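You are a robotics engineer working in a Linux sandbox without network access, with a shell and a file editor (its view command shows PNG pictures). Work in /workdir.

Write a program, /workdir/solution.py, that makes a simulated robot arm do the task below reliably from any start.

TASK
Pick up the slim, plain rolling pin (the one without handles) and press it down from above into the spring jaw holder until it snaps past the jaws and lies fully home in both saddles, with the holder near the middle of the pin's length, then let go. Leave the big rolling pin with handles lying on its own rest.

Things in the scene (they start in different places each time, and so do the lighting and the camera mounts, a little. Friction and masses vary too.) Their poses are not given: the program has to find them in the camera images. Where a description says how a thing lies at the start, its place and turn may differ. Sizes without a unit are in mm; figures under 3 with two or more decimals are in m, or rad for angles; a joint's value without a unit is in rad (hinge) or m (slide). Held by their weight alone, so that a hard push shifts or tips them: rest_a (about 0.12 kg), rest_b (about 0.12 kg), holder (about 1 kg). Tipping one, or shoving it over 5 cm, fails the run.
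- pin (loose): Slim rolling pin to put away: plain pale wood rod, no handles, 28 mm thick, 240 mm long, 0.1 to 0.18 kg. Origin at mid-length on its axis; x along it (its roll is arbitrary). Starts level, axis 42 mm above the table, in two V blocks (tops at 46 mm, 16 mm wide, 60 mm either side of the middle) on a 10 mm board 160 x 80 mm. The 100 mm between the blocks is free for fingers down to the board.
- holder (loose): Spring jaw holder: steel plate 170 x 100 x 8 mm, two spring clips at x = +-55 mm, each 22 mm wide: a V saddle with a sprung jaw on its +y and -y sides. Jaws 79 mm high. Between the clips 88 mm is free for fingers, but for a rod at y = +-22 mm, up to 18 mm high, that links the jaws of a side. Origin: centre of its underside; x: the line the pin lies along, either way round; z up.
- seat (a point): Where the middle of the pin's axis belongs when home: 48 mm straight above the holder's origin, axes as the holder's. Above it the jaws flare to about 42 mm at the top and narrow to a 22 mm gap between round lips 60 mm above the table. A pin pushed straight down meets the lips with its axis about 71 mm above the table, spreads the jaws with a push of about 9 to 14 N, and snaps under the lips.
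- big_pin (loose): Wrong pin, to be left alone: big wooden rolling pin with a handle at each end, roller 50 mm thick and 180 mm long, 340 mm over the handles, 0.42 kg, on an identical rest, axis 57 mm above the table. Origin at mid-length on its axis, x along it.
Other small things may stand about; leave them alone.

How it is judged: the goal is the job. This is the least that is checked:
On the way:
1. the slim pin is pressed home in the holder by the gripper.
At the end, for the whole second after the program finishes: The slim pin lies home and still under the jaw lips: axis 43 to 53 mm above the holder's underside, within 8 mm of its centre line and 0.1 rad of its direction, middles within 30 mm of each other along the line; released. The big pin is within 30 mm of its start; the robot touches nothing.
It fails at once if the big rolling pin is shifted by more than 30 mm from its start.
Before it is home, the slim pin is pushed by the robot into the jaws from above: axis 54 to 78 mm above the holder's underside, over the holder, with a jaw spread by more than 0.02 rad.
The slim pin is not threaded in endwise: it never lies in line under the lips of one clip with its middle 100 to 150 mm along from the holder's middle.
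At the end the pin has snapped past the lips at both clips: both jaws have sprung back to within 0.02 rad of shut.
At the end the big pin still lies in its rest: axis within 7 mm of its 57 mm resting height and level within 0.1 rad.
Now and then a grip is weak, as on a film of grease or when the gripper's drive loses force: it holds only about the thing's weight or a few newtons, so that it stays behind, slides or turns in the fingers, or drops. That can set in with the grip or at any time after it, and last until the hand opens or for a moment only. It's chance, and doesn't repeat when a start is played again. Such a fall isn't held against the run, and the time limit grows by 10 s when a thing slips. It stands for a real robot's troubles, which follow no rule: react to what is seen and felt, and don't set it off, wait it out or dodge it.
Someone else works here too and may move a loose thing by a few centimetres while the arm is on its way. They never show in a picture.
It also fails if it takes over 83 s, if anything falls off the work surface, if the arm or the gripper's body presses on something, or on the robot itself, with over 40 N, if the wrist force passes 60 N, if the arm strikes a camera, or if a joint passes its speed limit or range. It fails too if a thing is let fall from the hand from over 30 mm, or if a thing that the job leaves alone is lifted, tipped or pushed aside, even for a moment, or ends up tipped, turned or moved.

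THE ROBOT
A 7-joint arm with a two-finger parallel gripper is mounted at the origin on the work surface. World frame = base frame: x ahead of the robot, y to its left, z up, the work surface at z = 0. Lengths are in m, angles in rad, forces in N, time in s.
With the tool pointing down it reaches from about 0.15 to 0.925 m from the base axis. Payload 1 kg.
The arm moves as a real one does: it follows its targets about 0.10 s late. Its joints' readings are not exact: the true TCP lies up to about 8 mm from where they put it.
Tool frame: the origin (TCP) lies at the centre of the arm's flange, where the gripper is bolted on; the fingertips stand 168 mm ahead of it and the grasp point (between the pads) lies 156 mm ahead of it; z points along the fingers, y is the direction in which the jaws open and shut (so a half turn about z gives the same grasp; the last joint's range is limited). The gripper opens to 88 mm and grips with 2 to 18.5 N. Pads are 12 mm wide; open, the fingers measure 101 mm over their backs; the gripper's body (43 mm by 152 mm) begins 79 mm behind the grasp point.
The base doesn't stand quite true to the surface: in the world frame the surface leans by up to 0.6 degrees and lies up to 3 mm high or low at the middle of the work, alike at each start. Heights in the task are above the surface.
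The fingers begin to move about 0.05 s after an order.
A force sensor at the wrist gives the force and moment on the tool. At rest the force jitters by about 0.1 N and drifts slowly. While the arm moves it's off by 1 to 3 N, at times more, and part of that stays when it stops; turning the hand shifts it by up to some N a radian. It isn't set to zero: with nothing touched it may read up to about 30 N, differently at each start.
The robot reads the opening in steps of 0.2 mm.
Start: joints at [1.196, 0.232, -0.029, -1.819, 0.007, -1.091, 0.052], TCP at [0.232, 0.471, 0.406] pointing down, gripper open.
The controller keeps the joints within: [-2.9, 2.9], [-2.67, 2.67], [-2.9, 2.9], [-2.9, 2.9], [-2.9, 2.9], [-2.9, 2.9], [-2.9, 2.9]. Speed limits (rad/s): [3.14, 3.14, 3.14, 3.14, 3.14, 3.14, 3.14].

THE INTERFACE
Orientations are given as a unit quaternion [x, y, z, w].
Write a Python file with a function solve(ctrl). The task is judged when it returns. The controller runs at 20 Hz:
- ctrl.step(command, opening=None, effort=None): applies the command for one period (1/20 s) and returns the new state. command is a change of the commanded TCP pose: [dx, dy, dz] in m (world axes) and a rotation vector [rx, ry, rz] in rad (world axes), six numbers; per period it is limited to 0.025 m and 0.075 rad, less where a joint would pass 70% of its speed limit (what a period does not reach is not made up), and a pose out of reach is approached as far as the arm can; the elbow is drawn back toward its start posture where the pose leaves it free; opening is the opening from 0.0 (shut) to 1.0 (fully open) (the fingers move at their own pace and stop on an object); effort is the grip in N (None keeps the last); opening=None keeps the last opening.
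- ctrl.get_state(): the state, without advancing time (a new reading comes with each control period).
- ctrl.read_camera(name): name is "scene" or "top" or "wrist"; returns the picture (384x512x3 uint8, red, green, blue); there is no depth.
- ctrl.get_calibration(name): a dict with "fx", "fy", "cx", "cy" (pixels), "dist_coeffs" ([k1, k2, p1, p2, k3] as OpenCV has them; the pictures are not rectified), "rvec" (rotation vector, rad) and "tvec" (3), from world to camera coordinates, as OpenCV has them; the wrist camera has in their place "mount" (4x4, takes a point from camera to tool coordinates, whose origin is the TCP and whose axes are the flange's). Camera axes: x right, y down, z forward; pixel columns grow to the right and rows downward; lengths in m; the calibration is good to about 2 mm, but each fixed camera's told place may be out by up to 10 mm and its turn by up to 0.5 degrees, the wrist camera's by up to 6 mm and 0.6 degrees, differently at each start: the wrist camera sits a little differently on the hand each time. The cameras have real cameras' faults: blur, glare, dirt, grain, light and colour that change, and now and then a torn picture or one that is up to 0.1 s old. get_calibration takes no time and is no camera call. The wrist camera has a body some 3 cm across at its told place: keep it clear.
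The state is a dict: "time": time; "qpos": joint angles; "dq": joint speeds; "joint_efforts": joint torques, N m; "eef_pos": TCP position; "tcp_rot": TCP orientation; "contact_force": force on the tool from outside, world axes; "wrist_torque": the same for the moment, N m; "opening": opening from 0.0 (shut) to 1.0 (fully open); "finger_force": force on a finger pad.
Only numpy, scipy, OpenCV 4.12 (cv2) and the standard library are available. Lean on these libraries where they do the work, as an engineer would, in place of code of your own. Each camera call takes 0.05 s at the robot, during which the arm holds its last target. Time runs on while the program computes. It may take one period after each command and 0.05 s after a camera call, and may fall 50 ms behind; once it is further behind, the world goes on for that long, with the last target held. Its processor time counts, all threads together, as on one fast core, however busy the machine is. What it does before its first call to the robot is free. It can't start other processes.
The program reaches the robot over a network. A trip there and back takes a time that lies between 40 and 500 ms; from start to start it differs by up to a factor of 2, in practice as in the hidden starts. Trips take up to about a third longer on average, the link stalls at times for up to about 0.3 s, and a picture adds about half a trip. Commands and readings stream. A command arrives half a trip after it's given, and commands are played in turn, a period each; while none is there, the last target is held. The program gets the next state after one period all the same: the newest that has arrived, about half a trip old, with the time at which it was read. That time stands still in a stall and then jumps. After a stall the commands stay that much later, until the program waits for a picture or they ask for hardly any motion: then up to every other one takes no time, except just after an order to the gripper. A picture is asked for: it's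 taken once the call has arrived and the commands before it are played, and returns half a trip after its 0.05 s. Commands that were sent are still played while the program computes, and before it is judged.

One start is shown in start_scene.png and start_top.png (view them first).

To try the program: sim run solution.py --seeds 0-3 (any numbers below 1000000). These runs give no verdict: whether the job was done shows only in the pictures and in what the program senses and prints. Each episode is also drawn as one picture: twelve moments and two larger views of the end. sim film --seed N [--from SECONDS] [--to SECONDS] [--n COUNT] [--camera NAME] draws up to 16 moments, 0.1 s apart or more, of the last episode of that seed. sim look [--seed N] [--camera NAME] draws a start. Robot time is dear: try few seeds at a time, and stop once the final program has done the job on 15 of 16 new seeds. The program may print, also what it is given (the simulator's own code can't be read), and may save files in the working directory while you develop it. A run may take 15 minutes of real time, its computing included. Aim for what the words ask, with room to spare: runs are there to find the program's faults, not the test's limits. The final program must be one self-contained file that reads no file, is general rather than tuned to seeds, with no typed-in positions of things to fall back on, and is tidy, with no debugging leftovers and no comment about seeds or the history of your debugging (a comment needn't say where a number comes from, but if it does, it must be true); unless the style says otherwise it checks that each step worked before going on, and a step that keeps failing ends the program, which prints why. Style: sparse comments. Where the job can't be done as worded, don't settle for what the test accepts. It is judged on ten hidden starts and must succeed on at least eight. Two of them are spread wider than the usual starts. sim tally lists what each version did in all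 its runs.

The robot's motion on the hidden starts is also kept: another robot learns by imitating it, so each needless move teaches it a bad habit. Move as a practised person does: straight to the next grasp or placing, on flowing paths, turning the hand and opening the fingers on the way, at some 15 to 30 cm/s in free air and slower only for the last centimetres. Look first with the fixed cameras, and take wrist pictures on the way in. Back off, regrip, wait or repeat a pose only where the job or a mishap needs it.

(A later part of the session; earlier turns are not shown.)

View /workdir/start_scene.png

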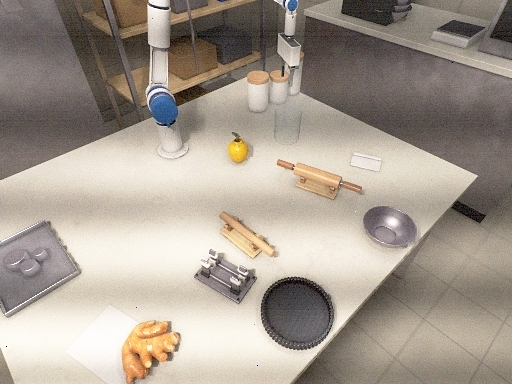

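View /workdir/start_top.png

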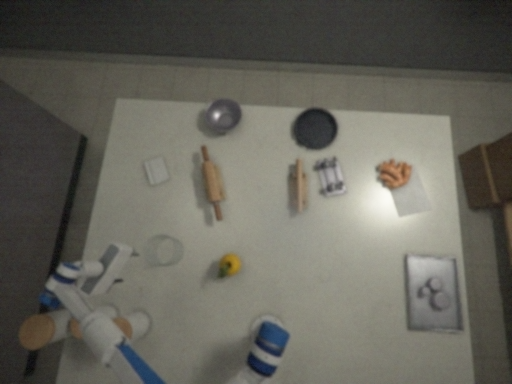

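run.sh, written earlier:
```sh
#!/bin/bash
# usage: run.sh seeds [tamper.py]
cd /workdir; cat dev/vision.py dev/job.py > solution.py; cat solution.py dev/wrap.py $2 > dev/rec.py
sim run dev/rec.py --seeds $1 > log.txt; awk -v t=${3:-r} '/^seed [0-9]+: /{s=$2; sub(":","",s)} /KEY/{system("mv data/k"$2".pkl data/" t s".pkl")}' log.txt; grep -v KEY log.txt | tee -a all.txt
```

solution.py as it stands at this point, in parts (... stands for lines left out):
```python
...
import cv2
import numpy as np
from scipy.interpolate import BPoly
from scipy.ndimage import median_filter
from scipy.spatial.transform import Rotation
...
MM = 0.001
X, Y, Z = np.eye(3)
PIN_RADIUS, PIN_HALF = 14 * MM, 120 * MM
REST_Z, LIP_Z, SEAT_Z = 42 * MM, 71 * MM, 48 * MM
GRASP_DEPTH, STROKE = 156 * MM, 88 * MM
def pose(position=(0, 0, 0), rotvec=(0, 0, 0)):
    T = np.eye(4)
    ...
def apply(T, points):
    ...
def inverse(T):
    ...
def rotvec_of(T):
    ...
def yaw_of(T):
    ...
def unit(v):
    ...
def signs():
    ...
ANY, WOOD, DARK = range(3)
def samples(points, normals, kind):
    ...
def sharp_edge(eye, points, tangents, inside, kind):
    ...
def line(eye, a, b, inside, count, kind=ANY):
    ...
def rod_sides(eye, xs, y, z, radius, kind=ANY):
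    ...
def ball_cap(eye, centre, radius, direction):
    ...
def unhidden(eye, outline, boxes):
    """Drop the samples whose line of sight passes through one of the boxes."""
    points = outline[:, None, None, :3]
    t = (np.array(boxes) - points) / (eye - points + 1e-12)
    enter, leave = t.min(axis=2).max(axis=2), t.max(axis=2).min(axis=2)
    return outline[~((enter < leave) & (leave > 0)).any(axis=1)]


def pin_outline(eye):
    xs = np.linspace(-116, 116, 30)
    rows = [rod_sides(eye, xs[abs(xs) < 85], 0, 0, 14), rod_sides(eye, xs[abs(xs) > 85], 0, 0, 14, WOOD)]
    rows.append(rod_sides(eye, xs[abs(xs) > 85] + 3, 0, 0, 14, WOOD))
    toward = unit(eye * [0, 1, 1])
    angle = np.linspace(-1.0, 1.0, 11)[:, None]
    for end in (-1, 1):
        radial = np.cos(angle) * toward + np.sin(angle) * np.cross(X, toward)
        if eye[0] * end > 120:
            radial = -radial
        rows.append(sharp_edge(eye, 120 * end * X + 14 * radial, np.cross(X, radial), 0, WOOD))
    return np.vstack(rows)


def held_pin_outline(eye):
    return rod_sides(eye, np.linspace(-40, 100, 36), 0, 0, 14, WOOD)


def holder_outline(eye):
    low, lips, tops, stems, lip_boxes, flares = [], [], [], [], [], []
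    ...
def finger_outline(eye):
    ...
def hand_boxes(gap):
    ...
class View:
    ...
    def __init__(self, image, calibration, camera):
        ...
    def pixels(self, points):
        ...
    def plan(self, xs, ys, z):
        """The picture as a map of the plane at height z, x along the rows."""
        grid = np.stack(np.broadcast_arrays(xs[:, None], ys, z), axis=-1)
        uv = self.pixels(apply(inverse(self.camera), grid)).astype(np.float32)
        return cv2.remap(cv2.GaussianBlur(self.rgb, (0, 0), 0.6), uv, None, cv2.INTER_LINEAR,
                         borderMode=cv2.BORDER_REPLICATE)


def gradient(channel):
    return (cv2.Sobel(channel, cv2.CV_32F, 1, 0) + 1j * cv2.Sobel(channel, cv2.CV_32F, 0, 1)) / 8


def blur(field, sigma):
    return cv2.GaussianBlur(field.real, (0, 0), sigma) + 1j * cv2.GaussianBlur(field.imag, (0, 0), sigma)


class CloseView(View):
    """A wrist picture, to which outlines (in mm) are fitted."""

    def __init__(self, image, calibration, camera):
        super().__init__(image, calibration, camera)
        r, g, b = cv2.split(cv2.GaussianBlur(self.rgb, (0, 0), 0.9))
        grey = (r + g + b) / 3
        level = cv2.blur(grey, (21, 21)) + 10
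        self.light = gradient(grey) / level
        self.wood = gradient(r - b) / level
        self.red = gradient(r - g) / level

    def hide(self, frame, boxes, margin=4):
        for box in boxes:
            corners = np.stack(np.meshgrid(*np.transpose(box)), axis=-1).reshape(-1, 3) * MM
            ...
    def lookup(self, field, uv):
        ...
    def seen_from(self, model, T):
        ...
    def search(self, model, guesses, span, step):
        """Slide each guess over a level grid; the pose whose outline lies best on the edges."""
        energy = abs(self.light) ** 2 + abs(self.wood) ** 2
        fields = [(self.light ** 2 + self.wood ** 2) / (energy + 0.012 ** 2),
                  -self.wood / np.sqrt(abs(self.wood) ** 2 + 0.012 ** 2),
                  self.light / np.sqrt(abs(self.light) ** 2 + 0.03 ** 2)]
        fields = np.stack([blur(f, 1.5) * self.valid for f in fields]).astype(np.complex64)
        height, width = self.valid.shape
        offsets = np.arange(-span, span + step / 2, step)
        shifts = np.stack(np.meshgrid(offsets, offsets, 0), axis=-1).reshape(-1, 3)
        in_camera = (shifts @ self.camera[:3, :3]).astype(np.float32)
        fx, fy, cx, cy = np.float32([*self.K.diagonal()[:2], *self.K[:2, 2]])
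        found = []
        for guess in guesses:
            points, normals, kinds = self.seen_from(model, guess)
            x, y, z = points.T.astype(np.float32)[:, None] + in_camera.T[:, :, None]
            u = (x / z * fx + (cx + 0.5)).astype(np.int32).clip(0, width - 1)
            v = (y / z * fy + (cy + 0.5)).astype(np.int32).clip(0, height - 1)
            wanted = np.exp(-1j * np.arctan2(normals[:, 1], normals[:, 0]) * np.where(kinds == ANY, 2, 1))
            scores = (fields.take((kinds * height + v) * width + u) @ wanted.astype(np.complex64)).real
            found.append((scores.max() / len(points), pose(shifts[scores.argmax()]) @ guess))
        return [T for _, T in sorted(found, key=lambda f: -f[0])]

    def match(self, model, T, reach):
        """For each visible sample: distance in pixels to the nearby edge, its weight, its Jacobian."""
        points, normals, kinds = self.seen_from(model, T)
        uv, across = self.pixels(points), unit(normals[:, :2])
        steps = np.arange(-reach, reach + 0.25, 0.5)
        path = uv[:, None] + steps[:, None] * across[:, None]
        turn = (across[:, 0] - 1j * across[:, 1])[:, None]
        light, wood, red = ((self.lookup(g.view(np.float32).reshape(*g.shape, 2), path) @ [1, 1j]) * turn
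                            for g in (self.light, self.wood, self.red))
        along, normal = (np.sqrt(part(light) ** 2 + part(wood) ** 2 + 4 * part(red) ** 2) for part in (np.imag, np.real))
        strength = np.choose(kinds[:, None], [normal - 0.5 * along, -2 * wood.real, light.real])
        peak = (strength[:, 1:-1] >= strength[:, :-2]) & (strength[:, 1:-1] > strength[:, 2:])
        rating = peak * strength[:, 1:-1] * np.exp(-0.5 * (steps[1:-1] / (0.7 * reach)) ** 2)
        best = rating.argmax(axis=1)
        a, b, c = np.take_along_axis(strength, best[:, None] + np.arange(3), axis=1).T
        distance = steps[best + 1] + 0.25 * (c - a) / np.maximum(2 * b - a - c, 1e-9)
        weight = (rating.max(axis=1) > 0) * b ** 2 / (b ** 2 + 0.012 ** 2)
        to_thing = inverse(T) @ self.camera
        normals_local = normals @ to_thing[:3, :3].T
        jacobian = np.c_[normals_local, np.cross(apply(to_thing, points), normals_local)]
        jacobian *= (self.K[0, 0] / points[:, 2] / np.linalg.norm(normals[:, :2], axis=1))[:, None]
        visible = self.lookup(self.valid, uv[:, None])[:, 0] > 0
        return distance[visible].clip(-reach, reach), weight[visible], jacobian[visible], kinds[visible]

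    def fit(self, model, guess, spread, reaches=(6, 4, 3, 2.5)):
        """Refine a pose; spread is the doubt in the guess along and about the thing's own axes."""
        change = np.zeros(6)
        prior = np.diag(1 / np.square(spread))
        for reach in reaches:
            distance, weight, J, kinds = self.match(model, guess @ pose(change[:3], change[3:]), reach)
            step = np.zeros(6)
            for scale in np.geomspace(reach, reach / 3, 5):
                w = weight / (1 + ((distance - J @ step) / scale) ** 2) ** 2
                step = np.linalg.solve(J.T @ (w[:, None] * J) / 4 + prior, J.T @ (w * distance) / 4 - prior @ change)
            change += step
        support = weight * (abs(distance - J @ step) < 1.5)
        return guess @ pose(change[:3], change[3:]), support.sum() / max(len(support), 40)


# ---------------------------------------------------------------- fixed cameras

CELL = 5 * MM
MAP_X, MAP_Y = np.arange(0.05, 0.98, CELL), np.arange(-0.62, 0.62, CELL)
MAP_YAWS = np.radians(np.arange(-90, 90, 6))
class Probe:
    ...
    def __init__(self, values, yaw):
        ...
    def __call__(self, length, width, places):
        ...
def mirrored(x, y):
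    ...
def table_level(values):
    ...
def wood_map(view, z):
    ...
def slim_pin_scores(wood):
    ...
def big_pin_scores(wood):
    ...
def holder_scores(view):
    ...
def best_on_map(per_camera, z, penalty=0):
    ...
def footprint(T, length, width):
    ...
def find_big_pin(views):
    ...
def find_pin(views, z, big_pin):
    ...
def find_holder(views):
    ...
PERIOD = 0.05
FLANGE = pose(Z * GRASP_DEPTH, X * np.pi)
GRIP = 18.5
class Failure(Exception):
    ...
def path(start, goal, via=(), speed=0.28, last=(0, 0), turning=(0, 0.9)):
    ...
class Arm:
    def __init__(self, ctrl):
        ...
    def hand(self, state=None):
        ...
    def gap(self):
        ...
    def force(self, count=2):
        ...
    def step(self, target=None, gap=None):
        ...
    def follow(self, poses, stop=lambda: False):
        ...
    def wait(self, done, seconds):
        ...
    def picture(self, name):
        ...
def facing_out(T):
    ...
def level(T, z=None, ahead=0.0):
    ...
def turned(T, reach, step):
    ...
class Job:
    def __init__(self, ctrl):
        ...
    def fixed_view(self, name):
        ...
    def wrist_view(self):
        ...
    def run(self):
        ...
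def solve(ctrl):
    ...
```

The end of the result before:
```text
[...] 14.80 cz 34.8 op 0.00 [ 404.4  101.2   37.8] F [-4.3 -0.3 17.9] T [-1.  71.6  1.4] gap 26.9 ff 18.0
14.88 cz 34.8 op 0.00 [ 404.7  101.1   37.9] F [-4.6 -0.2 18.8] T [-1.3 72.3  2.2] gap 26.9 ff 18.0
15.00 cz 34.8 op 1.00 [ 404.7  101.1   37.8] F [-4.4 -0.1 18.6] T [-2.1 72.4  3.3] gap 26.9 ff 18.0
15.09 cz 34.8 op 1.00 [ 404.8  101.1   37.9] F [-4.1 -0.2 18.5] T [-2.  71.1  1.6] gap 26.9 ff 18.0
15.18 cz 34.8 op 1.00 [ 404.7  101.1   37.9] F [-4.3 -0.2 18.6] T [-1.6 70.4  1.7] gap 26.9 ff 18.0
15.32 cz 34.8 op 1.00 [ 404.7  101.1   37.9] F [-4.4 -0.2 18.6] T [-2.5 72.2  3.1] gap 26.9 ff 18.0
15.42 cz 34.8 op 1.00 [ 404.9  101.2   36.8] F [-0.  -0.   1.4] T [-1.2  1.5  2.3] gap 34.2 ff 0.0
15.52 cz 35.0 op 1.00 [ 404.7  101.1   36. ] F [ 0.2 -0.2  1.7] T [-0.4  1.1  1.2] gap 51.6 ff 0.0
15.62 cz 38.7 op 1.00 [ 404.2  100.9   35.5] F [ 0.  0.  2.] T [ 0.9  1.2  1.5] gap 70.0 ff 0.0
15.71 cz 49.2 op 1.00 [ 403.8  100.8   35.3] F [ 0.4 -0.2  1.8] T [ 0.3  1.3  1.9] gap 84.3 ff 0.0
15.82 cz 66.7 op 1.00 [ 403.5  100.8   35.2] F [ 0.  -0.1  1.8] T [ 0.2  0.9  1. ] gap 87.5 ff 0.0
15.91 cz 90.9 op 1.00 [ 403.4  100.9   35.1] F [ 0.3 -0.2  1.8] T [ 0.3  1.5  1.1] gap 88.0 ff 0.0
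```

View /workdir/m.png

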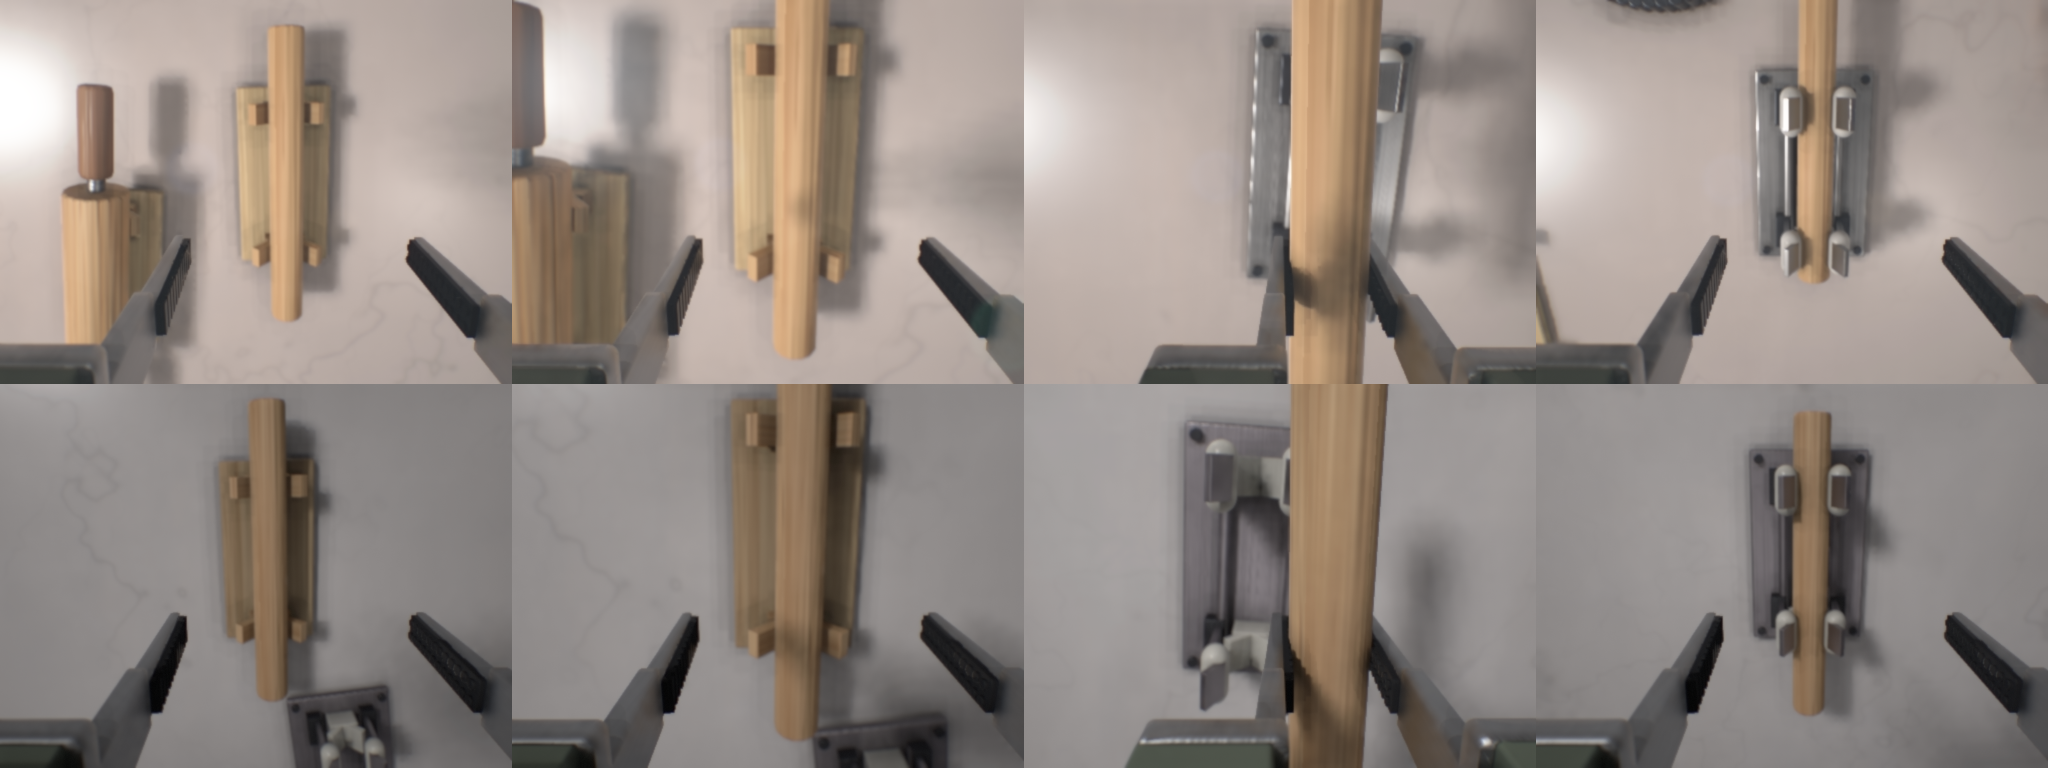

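```bash
cd /workdir; python3 - <<'E'
s=open('dev/vision.py').read()
a=s.index('def pin_outline');b=s.index('def held_pin_outline')
s=s[:a]+'''def pin_ends(eye):
    toward = unit(eye * [0, 1, 1])
    angle = np.linspace(-1.0, 1.0, 13)[:, None]
    rows = []
    for end in (-1, 1):
        radial = np.cos(angle) * toward + np.sin(angle) * np.cross(X, toward)
        if eye[0] * end > 120:
            radial = -radial
        rows.append(sharp_edge(eye, 120 * end * X + 14 * radial, np.cross(X, radial), 0, WOOD))
    return np.vstack(rows)


def pin_outline(eye, middle=ANY):
    """Over the wooden rest the middle of the pin does not stand out by its colour."""
    overhang = np.outer([-1, 1], np.linspace(88, 117, 8)).ravel()
    return np.vstack([rod_sides(eye, np.linspace(-84, 84, 22), 0, 0, 14, middle),
                      rod_sides(eye, overhang, 0, 0, 14, WOOD), pin_ends(eye)])


def bare_pin_outline(eye):
    return pin_outline(eye, WOOD)


'''+s[b:]
s=s.replace('''        found = []
        for guess in guesses:''','''        best, best_score = guesses[0], -np.inf
        for guess in guesses:''').replace('''            found.append((scores.max() / len(points), pose(shifts[scores.argmax()]) @ guess))
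        return [T for _, T in sorted(found, key=lambda f: -f[0])]
''','''            if scores.max() > best_score:
                best, best_score = pose(shifts[scores.argmax()]) @ guess, scores.max()
        return best
''')
s=s.replace('''        support = weight * (abs(distance - J @ step) < 1.5)
        return guess @ pose(change[:3], change[3:]), support.sum() / max(len(support), 40)
''','''        return guess @ pose(change[:3], change[3:])

    def support(self, model, T, needed=40):
        """Share of the visible outline that lies on an edge."""
        distance, weight, _ = self.match(model, T, 2.5)
        return weight[abs(distance) < 1.5].sum() / max(len(weight), needed)
''').replace("jacobian[visible], kinds[visible]","jacobian[visible]").replace("distance, weight, J, kinds = self","distance, weight, J = self")
s=s.replace('''        r, g, b = cv2.split(cv2.GaussianBlur(self.rgb, (0, 0), 0.9))
        grey = (r + g + b) / 3
        level = cv2.blur(grey, (21, 21)) + 10
        self.light = gradient(grey) / level
        self.wood = gradient(r - b) / level
        self.red = gradient(r - g) / level
''','''        r, g, b = cv2.split(cv2.GaussianBlur(self.rgb, (0, 0), 0.9))
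        grey = (r + g + b) / 3
        gain = 1 / (cv2.blur(grey, (21, 21)) + 10)
        self.light, self.wood, self.red = (gradient(channel) * gain for channel in (grey, r - b, r - g))
        light, wood = abs(self.light) ** 2, abs(self.wood) ** 2
        self.fields = np.stack([blur(field, 1.5) for field in (
            (self.light ** 2 + self.wood ** 2) * (1 / (light + wood + 0.012 ** 2)),
            self.wood * -(wood + 0.012 ** 2) ** -0.5,
            self.light * (light + 0.03 ** 2) ** -0.5)])
''')
a=s.index("        energy = abs(self.light)");b=s.index("        height, width = self.valid")
s=s[:a]+"        fields = self.fields * self.valid\n"+s[b:]
a=s.index('def gradient');b=s.index('class CloseView')
s=s[:a]+'''def as_pairs(field):
    return field.view(np.float32).reshape(*field.shape, 2)


def as_complex(pairs):
    return pairs.view(np.complex64)[..., 0]


def gradient(channel):
    return as_complex(cv2.merge([cv2.Sobel(channel, cv2.CV_32F, *order, scale=1 / 8) for order in ((1, 0), (0, 1))]))


def blur(field, sigma):
    return as_complex(cv2.GaussianBlur(as_pairs(field), (0, 0), sigma))


'''+s[b:]
s=s.replace('''((self.lookup(g.view(np.float32).reshape(*g.shape, 2), path) @ [1, 1j]) * turn
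                            for g in (self.light, self.wood, self.red))''','''(as_complex(self.lookup(as_pairs(g), ray)) * turn for g in (self.light, self.wood, self.red))''').replace("path = uv[:, None]","ray = uv[:, None]")
open('dev/vision.py','w').write(s)
E
cat > dev/job.py <<'E'


# ---------------------------------------------------------------- arm
# The hand frame lies at the grasp point, x along a held pin, z up the fingers.

PERIOD = 0.05
FLANGE = pose(Z * GRASP_DEPTH, X * np.pi)
GRIP = 18.5
ACCELERATION, TURN_RATE = 0.7, 1.1


def curve(*control):
    return BPoly(np.array(control)[:, None], [0, 1])(np.linspace(0, 1, 100))


def timed(start, goal, points, speed, last=(0, 0), turning=(0, 0.9)):
    """Hand poses, one per period, along the points; last = (length, speed) of a slow final stretch."""
    length = np.r_[0, np.cumsum(np.linalg.norm(np.diff(points, axis=0), axis=1) + 1e-9)]
    along = np.linspace(0, length[-1], 200)
    points = np.array([np.interp(along, length, column) for column in points.T]).T
    share = np.interp(along / along[-1], turning, [0, 1])
    turns = np.outer(share ** 2 * (3 - 2 * share), rotvec_of(goal @ inverse(start)))
    way = np.maximum(along[1], np.linalg.norm(np.diff(turns, axis=0), axis=1) * speed / TURN_RATE)
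    bend = np.linalg.norm(np.diff(points, 2, axis=0), axis=1) / way[1:] ** 2
    limit = np.r_[0, np.sqrt(2 * ACCELERATION / (bend + 1e-6)).clip(0.04, speed), 0]
    slow = along > along[-1] - last[0]
    limit[slow] = np.minimum(limit[slow], last[1])
    way = np.r_[0, np.cumsum(way)]
    pace = np.sqrt(np.min(limit ** 2 + 2 * ACCELERATION * abs(way[:, None] - way), axis=1))
    times = np.r_[0, np.cumsum(2 * np.diff(way) / (pace[1:] + pace[:-1]))]
    ticks = np.arange(-PERIOD, times[-1] + 3 * PERIOD, PERIOD)
    track = np.array([np.convolve(np.interp(ticks, times, column), [0.25, 0.5, 0.25], "valid")
                      for column in np.c_[points, turns].T]).T
    poses = np.tile(np.eye(4), (len(track), 1, 1))
    poses[:, :3, :3] = Rotation.from_rotvec(track[:, 3:]).as_matrix() @ start[:3, :3]
    poses[:, :3, 3] = track[:, :3]
    return poses


def at_height(T, z):
    return np.array([*T[:2, 3], z])


class Arm:
    def __init__(self, ctrl):
        self.ctrl = ctrl
        self.states = [ctrl.get_state()]
        self.target = self.hand()

    def hand(self):
        state = self.states[-1]
        return pose(state["eef_pos"], Rotation.from_quat(state["tcp_rot"]).as_rotvec()) @ inverse(FLANGE)

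    def gap(self):
        return self.states[-1]["opening"] * STROKE

    def squeeze(self):
        return self.states[-1]["finger_force"]

    def force(self):
        return np.mean([state["contact_force"] for state in self.states[-2:]], axis=0)

    def step(self, target=None, gap=None):
        target = self.target if target is None else target
        before, after = self.target @ FLANGE, target @ FLANGE
        command = np.r_[after[:3, 3] - before[:3, 3], rotvec_of(after @ inverse(before))]
        self.states.append(self.ctrl.step(command, None if gap is None else gap / STROKE, GRIP))
        self.target = target

    def follow(self, poses, stop=lambda: False, gap=None):
        """Run along the poses; if stop() calls for it, brake and return False."""
        for i, target in enumerate(poses):
            self.step(target, None if i else gap)
            if stop():
                stride = target[:3, 3] - poses[max(i - 1, 0)][:3, 3]
                for share in (0.75, 0.5, 0.25) * int(np.linalg.norm(stride) > 3 * MM):
                    self.step(pose(stride * share) @ self.target)
                return False
        return True

    def wait(self, done, seconds):
        for _ in range(round(seconds / PERIOD)):
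            if done():
                return True
            self.step()
        return done()

    def feel_down(self, floor, speed, lead, touched, seconds):
        """Sink, never more than lead ahead of the delayed readings, until touched() or the floor."""
        for _ in range(round(seconds / PERIOD)):
            z, measured = self.target[2, 3], self.hand()[2, 3]
            if touched():
                return True
            if z <= floor + 1e-6 and measured < floor + MM:
                break
            self.step(pose(-Z * np.clip(z - max(floor, measured - lead), 0, speed * PERIOD)) @ self.target)
        return False

    def picture(self, name):
        image = self.ctrl.read_camera(name)
        self.states.append(self.ctrl.get_state())
        return image

    def settled_picture(self):
        """A wrist picture and the hand pose at which it was taken."""
        for _ in range(2):
            self.step()
        image = self.picture("wrist")
        self.wait(lambda: np.abs(self.states[-1]["dq"]).max() < 0.04, 0.6)
        self.target = self.hand()
        return image, self.hand()


# ---------------------------------------------------------------- job

FREE_SPEED, CARRY_SPEED, PRESS_SPEED = 0.28, 0.24, 0.035
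CLEAR_Z, HOLDER_VIEW_Z = 0.16, 0.13
FIXED = 1e-4


class Failure(Exception):
    pass


def level(T, up=0.0, ahead=0.0):
    return pose(T[:3, 3] + Z * up, Z * yaw_of(T)) @ pose(X * ahead)


def pitch_of(T):
    return np.arcsin(-T[2, 0])


def variants(T, yaws=(0,), heights=(0,), pitches=(0,)):
    return [pose(Z * z) @ T @ pose(rotvec=Z * yaw) @ pose(rotvec=Y * pitch)
            for yaw in yaws for z in heights for pitch in pitches]


def around(reach, step):
    return np.arange(-reach, reach + step / 2, step)


class Job:
    def __init__(self, ctrl):
        self.ctrl = ctrl
        self.arm = Arm(ctrl)
        self.lens = ctrl.get_calibration("wrist")
        self.mount = np.array(self.lens["mount"])
        self.mount_checked = False
        self.big_pin = self.holder = self.rest = None

    # ---- seeing

    def handy(self, T):
        """A two-ended thing's pose, the way round that suits the wrist."""
        wanted = 1.5 * unit(T[:2, 3]) + self.arm.target[:2, 0]
        return T if T[:2, 0] @ wanted > 0 else T @ pose(rotvec=Z * np.pi)

    def fixed_view(self, name):
        c = self.ctrl.get_calibration(name)
        return View(self.arm.picture(name), c, inverse(pose(c["tvec"], c["rvec"])))

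    def survey(self):
        for _ in range(3):
            views = [self.fixed_view(name) for name in ("scene", "top")]
            self.big_pin, _ = find_big_pin(views)
            self.rest, pin_score = find_pin(views, REST_Z, self.big_pin)
            self.holder, holder_score = find_holder(views)
            if pin_score > 0.55 and holder_score > 0.7:
                return
        raise Failure("the fixed cameras do not show the slim pin and the holder")

    def wrist_view(self):
        image, hand = self.arm.settled_picture()
        flange = hand @ FLANGE
        view = CloseView(image, self.lens, flange @ self.mount)
        if not self.mount_checked and self.arm.gap() > STROKE - MM:
            guess = view.search(finger_outline, variants(flange, heights=around(8 * MM, 2 * MM)), 8 * MM, MM)
            fingers = view.fit(finger_outline, guess, [0.005, 0.005, 0.005, FIXED, FIXED, 0.005], (4, 3, 2.5))
            if view.support(finger_outline, fingers) > 0.55:
                self.mount, self.mount_checked = inverse(fingers) @ view.camera, True
                view.camera = flange @ self.mount
        view.valid[340:] = 0
        view.hide(flange, hand_boxes(self.arm.gap() / MM))
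        return view

    def see_holder(self, view, pin, yaws, span):
        view.hide(pin, [[[-120, -13, -3], [120, 13, 3]]], 6)
        guess = view.search(holder_outline, variants(self.holder, yaws), span, 3 * MM)
        holder = view.fit(holder_outline, guess, [0.01, 0.01, 0.01, 0.008, 0.008, 0.1])
        if view.support(holder_outline, holder, 80) < 0.4:
            return False
        self.holder = level(holder)
        return True

    def fly_to(self, goal, gap=None):
        start = self.arm.target
        far = np.linalg.norm((goal - start)[:2, 3]) > 0.07
        top = max(start[2, 3], goal[2, 3], far * CLEAR_Z)
        points = curve(start[:3, 3], at_height(start, top), at_height(goal, top), goal[:3, 3])
        self.arm.follow(timed(start, goal, points, FREE_SPEED), gap=gap)

    def see_pin_on_rest(self):
        """Approach the rest and return the pin's pose, or None."""
        pin = self.handy(self.rest)
        self.fly_to(level(pin, 0.10, -0.04), STROKE)
        for _ in range(3):
            view = self.wrist_view()
            guess = view.search(pin_outline, variants(pin, around(0.28, 0.04)), 0.054, 3 * MM)
            seen = view.fit(pin_outline, guess, [0.01, 0.01, 0.005, FIXED, 0.005, 0.1])
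            if view.support(pin_outline, seen) > 0.6:
                pin = self.rest = seen
                if view.support(pin_ends, seen, 13) > 0.5:
                    return pin
            self.fly_to(level(pin, 0.17, 0.015))
        return None

    def see_loose_pin(self, guess):
        """From above a rough guess, the pose of a pin that may lie anyhow, or None."""
        pin = self.handy(guess)
        for _ in range(3):
            self.fly_to(level(pin, 0.18, 0.015), STROKE)
            view = self.wrist_view()
            model = pin_outline if np.linalg.norm((pin - self.rest)[:2, 3]) < 0.07 else bare_pin_outline
            rough = view.search(model, variants(level(pin), around(0.4, 0.05)), 0.072, 4 * MM)
            heights = np.arange(10, 100, 15) * MM - rough[2, 3]
            rough = view.search(model, variants(rough, around(0.08, 0.04), heights, around(0.45, 0.15)), 0.024, 3 * MM)
            seen = view.fit(model, rough, [0.02, 0.02, 0.02, FIXED, 0.2, 0.1], (8, 6, 4, 3, 2.5))
            if view.support(model, seen) < 0.5:
                return None
            pin = seen
            if view.support(pin_ends, seen, 26) > 0.55:
                return pin
        return None

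    def recover_pin(self, last_seen):
        """Find a pin that has left the hand."""
        for name in ("scene", "top", None, "scene"):
            guess = last_seen
            if name:
                views = [self.fixed_view(name)]
                guess, score = max((find_pin(views, z, self.big_pin) for z in (PIN_RADIUS, 55 * MM)), key=lambda f: f[1])
                if score < 0.3:
                    continue
            pin = self.see_loose_pin(guess)
            if pin is not None:
                return pin
        raise Failure("the slim pin cannot be found")

    def see_pin_in_holder(self):
        """Draw back from the holder and return the pin's pose, or None."""
        seat = self.holder @ pose(Z * SEAT_Z)
        self.fly_to(level(seat, 0.11, -0.03))
        for _ in range(2):
            view = self.wrist_view()
            guesses = variants(seat, heights=(0, LIP_Z - SEAT_Z)) + variants(seat, (0,), (0.012,), (-0.2, 0.2))
            guess = view.search(bare_pin_outline, guesses, 0.045, 3 * MM)
            pin = view.fit(bare_pin_outline, guess, [0.02, 0.01, 0.01, FIXED, 0.1, 0.05])
            if (view.support(bare_pin_outline, pin) > 0.5 and view.support(pin_ends, pin, 13) > 0.4
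                    and self.see_holder(view, pin, around(0.04, 0.04), 0.012)):
                return pin
        return None

    # ---- judging

    def in_jaws(self, pin):
        relative = inverse(self.holder) @ pin
        x, y, z = relative[:3, 3]
        return abs(x) < 0.05 and abs(y) < 0.007 and 0.038 < z < 0.08 and abs(relative[1, 0]) < 0.08

    def is_home(self, pin):
        x, _, z = (inverse(self.holder) @ pin)[:3, 3]
        return self.in_jaws(pin) and abs(x) < 0.02 and z < SEAT_Z + 0.006 and abs(pitch_of(pin)) < 0.1

    def dropped(self):
        return self.arm.gap() < 0.02

    # ---- doing

    def grasp(self, pin, cramped):
        """Close the fingers on the pin; its pose in the hand, or None."""
        arm, start = self.arm, self.arm.target
        z = pin[2, 3]
        if self.in_jaws(pin):
            along = (inverse(pin) @ self.holder)[0, 3]
            goal = level(pin, ahead=along - np.clip(along, -0.025, 0.025))
        else:
            goal = level(pin, np.clip(0.025 - z, -MM, 4 * MM)) @ pose(rotvec=Y * pitch_of(pin))
        stop = pose(Z * 0.03) @ goal if cramped else goal
        entry = at_height(goal, z + 0.035)
        points = np.vstack([curve(start[:3, 3], at_height(goal, z + 0.07), entry), stop[:3, 3]])
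        poses = timed(start, stop, points, FREE_SPEED, (0.015, 0.07), (0, 0.65))
        zero = arm.force()
        if cramped:
            arm.follow(poses, lambda: (arm.force() - zero)[2] > 8, 0.046)
            if arm.feel_down(goal[2, 3], 0.015, 4 * MM, lambda: (arm.force() - zero)[2] > 6, 6):
                arm.step(pose(Z * (arm.hand()[2, 3] + MM - arm.target[2, 3])) @ arm.target)
            arm.step(gap=0)
        else:
            arm.follow(poses[:-4])
            arm.follow(poses[-4:], gap=0)
        arm.wait(lambda: self.dropped() or arm.squeeze() > 0.8 * GRIP, 2)
        if not 0.022 < arm.gap() < 0.032:
            return None
        held = inverse(arm.target) @ pin
        return pose([held[0, 3], 0, held[2, 3]], Y * pitch_of(held))

    def carry(self):
        arm, start = self.arm, self.arm.target
        self.holder = self.handy(self.holder)
        goal = level(self.holder, HOLDER_VIEW_Z)
        lifted = at_height(start, max(start[2, 3] + 0.01, 0.08))
        points = np.vstack([start[:3, 3], curve(lifted, *[at_height(start, CLEAR_Z)] * 2,
                                                at_height(goal, CLEAR_Z), goal[:3, 3])])
        rise = 0.11 - start[2, 3]
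        share = np.clip(rise / (rise + np.linalg.norm((goal - start)[:2, 3]) + 0.04), 0, 0.7)
        return arm.follow(timed(start, goal, points, CARRY_SPEED, turning=(share, 1)), self.dropped)

    def line_up(self, held):
        """See the held pin and the holder in one picture; the pin's pose in the hand, or None."""
        for attempt in range(4):
            view = self.wrist_view()
            if self.dropped():
                return None
            hand = self.arm.target
            guesses = variants(hand @ held, heights=around(0.012, 0.006), pitches=around(0.6, 0.1))
            guess = view.search(held_pin_outline, guesses, 2 * MM, MM)
            pin = view.fit(held_pin_outline, guess, [FIXED, 0.003, 0.01, FIXED, 0.1, 0.02])
            if view.support(held_pin_outline, pin) > 0.5 and self.see_holder(view, pin, around(0.3, 0.05), 0.051):
                seen = inverse(hand) @ pin
                seen[:3, 3] += seen[:3, 0] * (held[0, 3] - seen[0, 3]) / seen[0, 0]
                return seen
            if attempt:
                self.fly_to(level(self.holder, CLEAR_Z + 0.02) @ pose(Y * 0.05 * (-1) ** attempt))
        raise Failure("the wrist camera does not show the held pin and the holder")

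    def press(self, held):
        """Push the pin down into the saddles; False if it met something other than the lips."""
        arm, start = self.arm, self.arm.target
        pitch = pitch_of(held)
        home = self.holder @ pose(Z * SEAT_Z, Y * (pitch - np.clip(pitch, -0.6, 0.6))) @ inverse(held)
        seat_z = home[2, 3]
        floor = max(seat_z - 8 * MM, self.holder[2, 3] + 0.034)
        home[2, 3] = max(seat_z - 1.5 * MM, floor)
        points = np.array([start[:3, 3], home[:3, 3]])
        if start[2, 3] > seat_z + 0.055:
            entry = at_height(home, seat_z + 0.045)
            points = np.vstack([curve(start[:3, 3], at_height(home, start[2, 3] - 0.005), entry), home[:3, 3]])
        zero = arm.force()

        def jammed():
            push, above = arm.force() - zero, arm.hand()[2, 3] - seat_z
            return above > 0.006 and (push[2] > (7 if above > 0.034 else 28) or np.hypot(*push[:2]) > 14)

        def seated():
            push, above = (arm.force() - zero)[2], arm.hand()[2, 3] - seat_z
            return push > (6 if above < 3 * MM else 18) or jammed() or self.dropped()

        if not arm.follow(timed(start, home, points, CARRY_SPEED, (0.036, PRESS_SPEED), (0, 0.45)),
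                          lambda: jammed() or self.dropped()):
            return False
        arm.feel_down(floor, 0.005, 1, seated, 2.5)
        return True

    def release(self):
        self.arm.step(gap=0.06)
        if not self.arm.wait(lambda: self.arm.gap() > 0.03, 3):
            raise Failure("the fingers do not open")

    def place(self, held):
        """Bring a held pin home and let go; False if it left the hand on the way."""
        for _ in range(3):
            if not self.carry():
                return False
            held = self.line_up(held)
            if held is None:
                return False
            if self.press(held):
                return True
            if self.dropped():
                return False
            print("The pin jammed above the seat; lining up again.")
        raise Failure("the pin keeps jamming on the holder")

    def run(self):
        self.survey()
        pin = self.see_pin_on_rest()
        last_seen = self.rest
        for _ in range(5):
            if pin is None:
                pin = self.recover_pin(last_seen)
            if self.is_home(pin):
                return
            on_rest = np.linalg.norm((pin - self.rest)[:3, 3]) < 0.01
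            in_jaws = self.in_jaws(pin)
            held = self.grasp(pin, cramped=not (on_rest or in_jaws))
            last_seen, pin = pin, None
            if held is None:
                print("The fingers did not get hold of the pin.")
                self.release()
                self.fly_to(level(self.arm.target, 0.15), STROKE)
            elif self.press(held) if in_jaws else self.place(held):
                self.release()
                last_seen = self.holder @ pose(Z * SEAT_Z)
                pin = self.see_pin_in_holder()
                if pin is not None and self.is_home(pin):
                    return
                print("The pin is not home yet.")
            else:
                print("The pin slipped from the fingers.")
                last_seen = pose(at_height(self.arm.hand(), PIN_RADIUS), Z * yaw_of(self.arm.hand()))
                self.release()
                self.fly_to(pose(at_height(self.arm.target, 0.2), Z * yaw_of(self.arm.target)), STROKE)
        raise Failure("the pin is not home after five tries")


def solve(ctrl):
    try:
        Job(ctrl).run()
        print("The pin is home.")
    except Failure as why:
        print("Stopped:", why)
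E
cat >> dev/wrap.py <<'E'
_now=[None]
_sup=CloseView.support
def _s(self,m,T,*a):
    q=_sup(self,m,T,*a);j=_now[0]
    U=inverse(j.arm.hand()@(FLANGE if m is finger_outline else np.eye(4)))@T if m in(finger_outline,held_pin_outline) else T
    if m is pin_ends: print('      ends %.2f'%q)
    else: print('%5.1f %-17s %s yaw %.3f pitch %.3f  q %.2f'%(j.arm.states[-1]['time'],m.__name__,(U[:3,3]*1000).round(1),yaw_of(U),pitch_of(U),q))
    return q
CloseView.support=_s
_bom=best_on_map
def best_on_map(*a):
    T,q=_bom(*a);print('      map',(T[:3,3]*1000).round(),'yaw %.2f q %.2f'%(yaw_of(T),q));return T,q
_ji=Job.__init__
def _i(s,c): _ji(s,c);_now[0]=s
Job.__init__=_i
_ih=Job.is_home
def _h(s,p):
    r=inverse(s.holder)@p
    if abs(r[1,3])<.03: print('      rel',(r[:3,3]*1000).round(1),'yaw %.3f pitch %.3f'%(yaw_of(r),pitch_of(r)))
    return _ih(s,p)
Job.is_home=_h
_pr=Job.press
def _p(s,held):
    n=len(s.arm.states);z=(s.holder@pose(Z*SEAT_Z)@inverse(held))[2,3];f0=s.arm.force();r=_pr(s,held)
    F=np.array([t['contact_force']-f0 for t in s.arm.states[n:]])
    print('      press',r,'stop-seat %.1f cmd-seat %.1f Fend %.1f Fmax %.1f lat %.1f'%((s.arm.hand()[2,3]-z)*1e3,(s.arm.target[2,3]-z)*1e3,F[-1,2],F[:,2].max(),np.hypot(*F[:,:2].T).max()));return r
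Job.press=_p
E
./run.sh 4-9
```

```text
seed 4: ran (19.81 s, 0.79 s of it while the program computed)
  peaks (forces smoothed over 0.04 s; joint_speed as a share of its limit): {'wrist_N': 12.07, 'joint_speed': 0.2}
  printed:
          map [600. 275.  57.] yaw -0.10 q 0.98
          map [560. -75.  42.] yaw -0.10 q 0.92
          map [ 560. -320.    0.] yaw -0.21 q 1.53
      4.8 finger_outline    [2.2 1.3 1.7] yaw -0.004 pitch 0.000  q 0.93
      4.8 pin_outline       [566.6 -77.3  36.4] yaw -0.163 pitch -0.000  q 0.82
          ends 0.98
      9.1 held_pin_outline  [2.2 0.  3.8] yaw -0.005 pitch -0.015  q 0.99
      9.1 holder_outline    [ 568.3 -328.1    0.7] yaw -0.250 pitch -0.000  q 0.73
          press True stop-seat -1.7 cmd-seat -3.0 Fend 8.2 Fmax 8.4 lat 3.3
     13.2 bare_pin_outline  [ 555.7 -327.    49.1] yaw -0.240 pitch -0.181  q 0.75
          ends 0.99
     13.2 holder_outline    [ 568.9 -331.9   -0.3] yaw -0.243 pitch -0.000  q 0.67
          rel [-14.    1.6  49.3] yaw 0.003 pitch -0.181
    The pin is not home yet.
          rel [-14.    1.6  49.3] yaw 0.003 pitch -0.181
          press True stop-seat 1.3 cmd-seat -1.5 Fend 6.7 Fmax 6.7 lat 3.1
     18.3 bare_pin_outline  [ 574.8 -335.7   45.4] yaw -0.238 pitch -0.087  q 0.82
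          ends 0.99
     18.3 holder_outline    [ 582.7 -337.5    4.6] yaw -0.241 pitch 0.000  q 0.67
          rel [-8.1 -0.1 40.8] yaw 0.003 pitch -0.087
    The pin is home.
seed 5: ran (17.62 s, 0.77 s of it while the program computed)
  peaks (forces smoothed over 0.04 s; joint_speed as a share of its limit): {'wrist_N': 7.36, 'joint_speed': 0.21}
  printed:
          map [490.  20.  57.] yaw -0.10 q 0.95
          map [ 550. -325.   42.] yaw -0.31 q 0.94
          map [500. 315.   0.] yaw -0.21 q 1.23
      5.2 finger_outline    [ 5.   2.6 -0.1] yaw 0.001 pitch 0.000  q 0.92
      5.2 pin_outline       [ 552.4 -323.    38.6] yaw -0.277 pitch -0.000  q 0.90
          ends 0.91
     10.9 held_pin_outline  [ 2.2 -0.5  2.2] yaw 0.005 pitch -0.041  q 0.98
     10.9 holder_outline    [497.8 331.8   0.4] yaw -0.145 pitch -0.001  q 0.62
          press True stop-seat -6.5 cmd-seat -8.0 Fend 7.7 Fmax 8.5 lat 2.8
     16.1 bare_pin_outline  [494.2 332.2  42.1] yaw -0.147 pitch -0.079  q 0.75
          ends 0.99
     16.1 holder_outline    [495.4 331.3   3.4] yaw -0.158 pitch 0.000  q 0.58
          rel [-1.3  0.7 38.8] yaw 0.011 pitch -0.079
    The pin is home.
seed 6: ran (22.31 s, 0.81 s of it while the program computed)
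  peaks (forces smoothed over 0.04 s; joint_speed as a share of its limit): {'wrist_N': 27.44, 'joint_speed': 0.22}
  printed:
          map [590. -15.  57.] yaw 0.42 q 0.97
          map [ 535. -300.   42.] yaw 0.10 q 0.98
          map [470. 315.   0.] yaw -0.10 q 1.40
      5.4 finger_outline    [ 0.7  3.1 -7.1] yaw -0.002 pitch 0.000  q 0.91
      5.4 pin_outline       [ 529.  -301.    36.2] yaw 0.102 pitch -0.000  q 0.91
          ends 0.99
     11.1 held_pin_outline  [-1.9 -0.5  5.3] yaw 0.005 pitch -0.011  q 0.91
     11.1 holder_outline    [477.2 314.    3.7] yaw -0.072 pitch 0.000  q 0.56
          press True stop-seat -7.2 cmd-seat -8.0 Fend -2.1 Fmax 8.5 lat 2.1
     16.3 bare_pin_outline  [484.6 315.4  52.8] yaw -0.082 pitch -0.027  q 0.50
          ends 0.76
     16.3 holder_outline    [472.1 314.4  -2.2] yaw -0.071 pitch 0.000  q 0.63
          rel [12.4  1.9 55. ] yaw -0.011 pitch -0.027
    The pin is not home yet.
          rel [12.4  1.9 55. ] yaw -0.011 pitch -0.027
          press True stop-seat 6.8 cmd-seat -2.5 Fend 20.3 Fmax 20.3 lat 3.5
     20.8 bare_pin_outline  [467.8 315.3  34.3] yaw -0.068 pitch -0.083  q 0.71
          ends 0.98
     20.8 holder_outline    [472.2 317.1  -5.6] yaw -0.074 pitch -0.001  q 0.72
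          rel [-4.2 -2.1 40. ] yaw 0.005 pitch -0.083
    The pin is home.
seed 7: ran (16.04 s, 0.76 s of it while the program computed)
  peaks (forces smoothed over 0.04 s; joint_speed as a share of its limit): {'wrist_N': 12.23, 'joint_speed': 0.27}
  printed:
          map [ 580. -260.   57.] yaw -0.21 q 0.89
          map [440. -40.  42.] yaw 0.42 q 0.96
          map [585. 325.   0.] yaw -0.21 q 1.38
      4.3 finger_outline    [ 0.9 -0.4 -4.6] yaw -0.002 pitch -0.000  q 0.89
      4.3 pin_outline       [448.  -43.4  37.8] yaw 0.374 pitch -0.000  q 0.79
          ends 0.99
      9.0 held_pin_outline  [-2.9 -0.2  0.9] yaw 0.003 pitch -0.036  q 0.99
      9.0 holder_outline    [591.5 324.2  -1. ] yaw -0.171 pitch -0.001  q 0.74
          press True stop-seat -4.2 cmd-seat -8.0 Fend 7.1 Fmax 8.5 lat 3.3
     14.6 bare_pin_outline  [586.7 325.8  39.7] yaw -0.174 pitch -0.051  q 0.77
          ends 0.99
     14.6 holder_outline    [592.  325.4  -0.3] yaw -0.177 pitch -0.000  q 0.69
          rel [-5.3 -0.5 40. ] yaw 0.002 pitch -0.051
    The pin is home.
seed 8: ran (19.99 s, 1.11 s of it while the program computed)
  peaks (forces smoothed over 0.04 s; joint_speed as a share of its limit): {'wrist_N': 21.14, 'joint_speed': 0.18}; upsets: ['holder was moved 16 mm at 13.6 s']
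  printed:
          map [605. -10.  57.] yaw 0.00 q 0.93
          map [410. 345.  42.] yaw 0.42 q 0.86
          map [ 550. -170.    0.] yaw 0.21 q 1.38
      3.3 finger_outline    [-0.7 -1.  -3.9] yaw 0.001 pitch 0.000  q 0.89
      3.3 pin_outline       [399.4 351.3  38.7] yaw 0.364 pitch -0.000  q 0.85
          ends 0.84
    The pin slipped from the fingers.
          map [400. 365.  14.] yaw 0.31 q 0.90
          map [435. 325.  55.] yaw 0.31 q 0.93
      8.7 pin_outline       [398.4 349.9  32.9] yaw 0.367 pitch 0.038  q 0.88
          ends 0.95
     14.6 held_pin_outline  [ 1.5 -0.4  4.7] yaw 0.001 pitch -0.060  q 0.99
     14.6 holder_outline    [ 544.4 -156.    -4.7] yaw 0.153 pitch 0.001  q 0.63
          press True stop-seat 1.0 cmd-seat -2.3 Fend 15.0 Fmax 15.0 lat 3.3
     18.5 bare_pin_outline  [ 538.2 -160.3   43.8] yaw 0.154 pitch -0.074  q 0.74
          ends 0.98
     18.5 holder_outline    [ 545.9 -158.2    0.2] yaw 0.151 pitch 0.000  q 0.74
          rel [-7.9 -0.9 43.6] yaw 0.003 pitch -0.074
    The pin is home.
seed 9: ran (23.0 s, 1.09 s of it while the program computed)
  peaks (forces smoothed over 0.04 s; joint_speed as a share of its limit): {'wrist_N': 6.31, 'joint_speed': 0.21}; upsets: ['holder was moved 22 mm at 5.9 s']
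  printed:
          map [ 610. -240.   57.] yaw -0.42 q 0.93
          map [525.  -5.  42.] yaw 0.31 q 0.96
          map [580. 145.   0.] yaw 0.10 q 1.32
      4.9 finger_outline    [ 0.8  3.6 -4.2] yaw -0.001 pitch 0.000  q 0.91
      4.9 pin_outline       [525.7 -13.   39.2] yaw 0.288 pitch 0.000  q 0.81
          ends 0.84
    The pin slipped from the fingers.
          map [500.  10.  14.] yaw 0.31 q 0.99
          map [530. -15.  55.] yaw 0.31 q 0.99
     11.6 pin_outline       [526.1 -13.8  30.8] yaw 0.283 pitch 0.088  q 0.87
          ends 0.92
     16.4 held_pin_outline  [-1.5 -0.2 10. ] yaw 0.004 pitch -0.090  q 0.94
     16.4 holder_outline    [552.6 126.5   6.3] yaw 0.154 pitch -0.000  q 0.46
          press True stop-seat -2.9 cmd-seat -3.9 Fend 1.4 Fmax 8.0 lat 2.0
     21.4 bare_pin_outline  [542.7 125.   42.2] yaw 0.158 pitch -0.091  q 0.73
          ends 0.99
     21.4 holder_outline    [553.4 126.6  -3.8] yaw 0.152 pitch 0.001  q 0.74
          rel [-10.8   0.   46. ] yaw 0.006 pitch -0.091
    The pin is home.
seed 4 drawn, picture: /workdir/pics/film_23_4.png
seed 5 drawn, picture: /workdir/pics/film_23_5.png
seed 6 drawn, picture: /workdir/pics/film_23_6.png
seed 7 drawn, picture: /workdir/pics/film_23_7.png
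seed 8 drawn, picture: /workdir/pics/film_23_8.png
seed 9 drawn, picture: /workdir/pics/film_23_9.png
6 run
```

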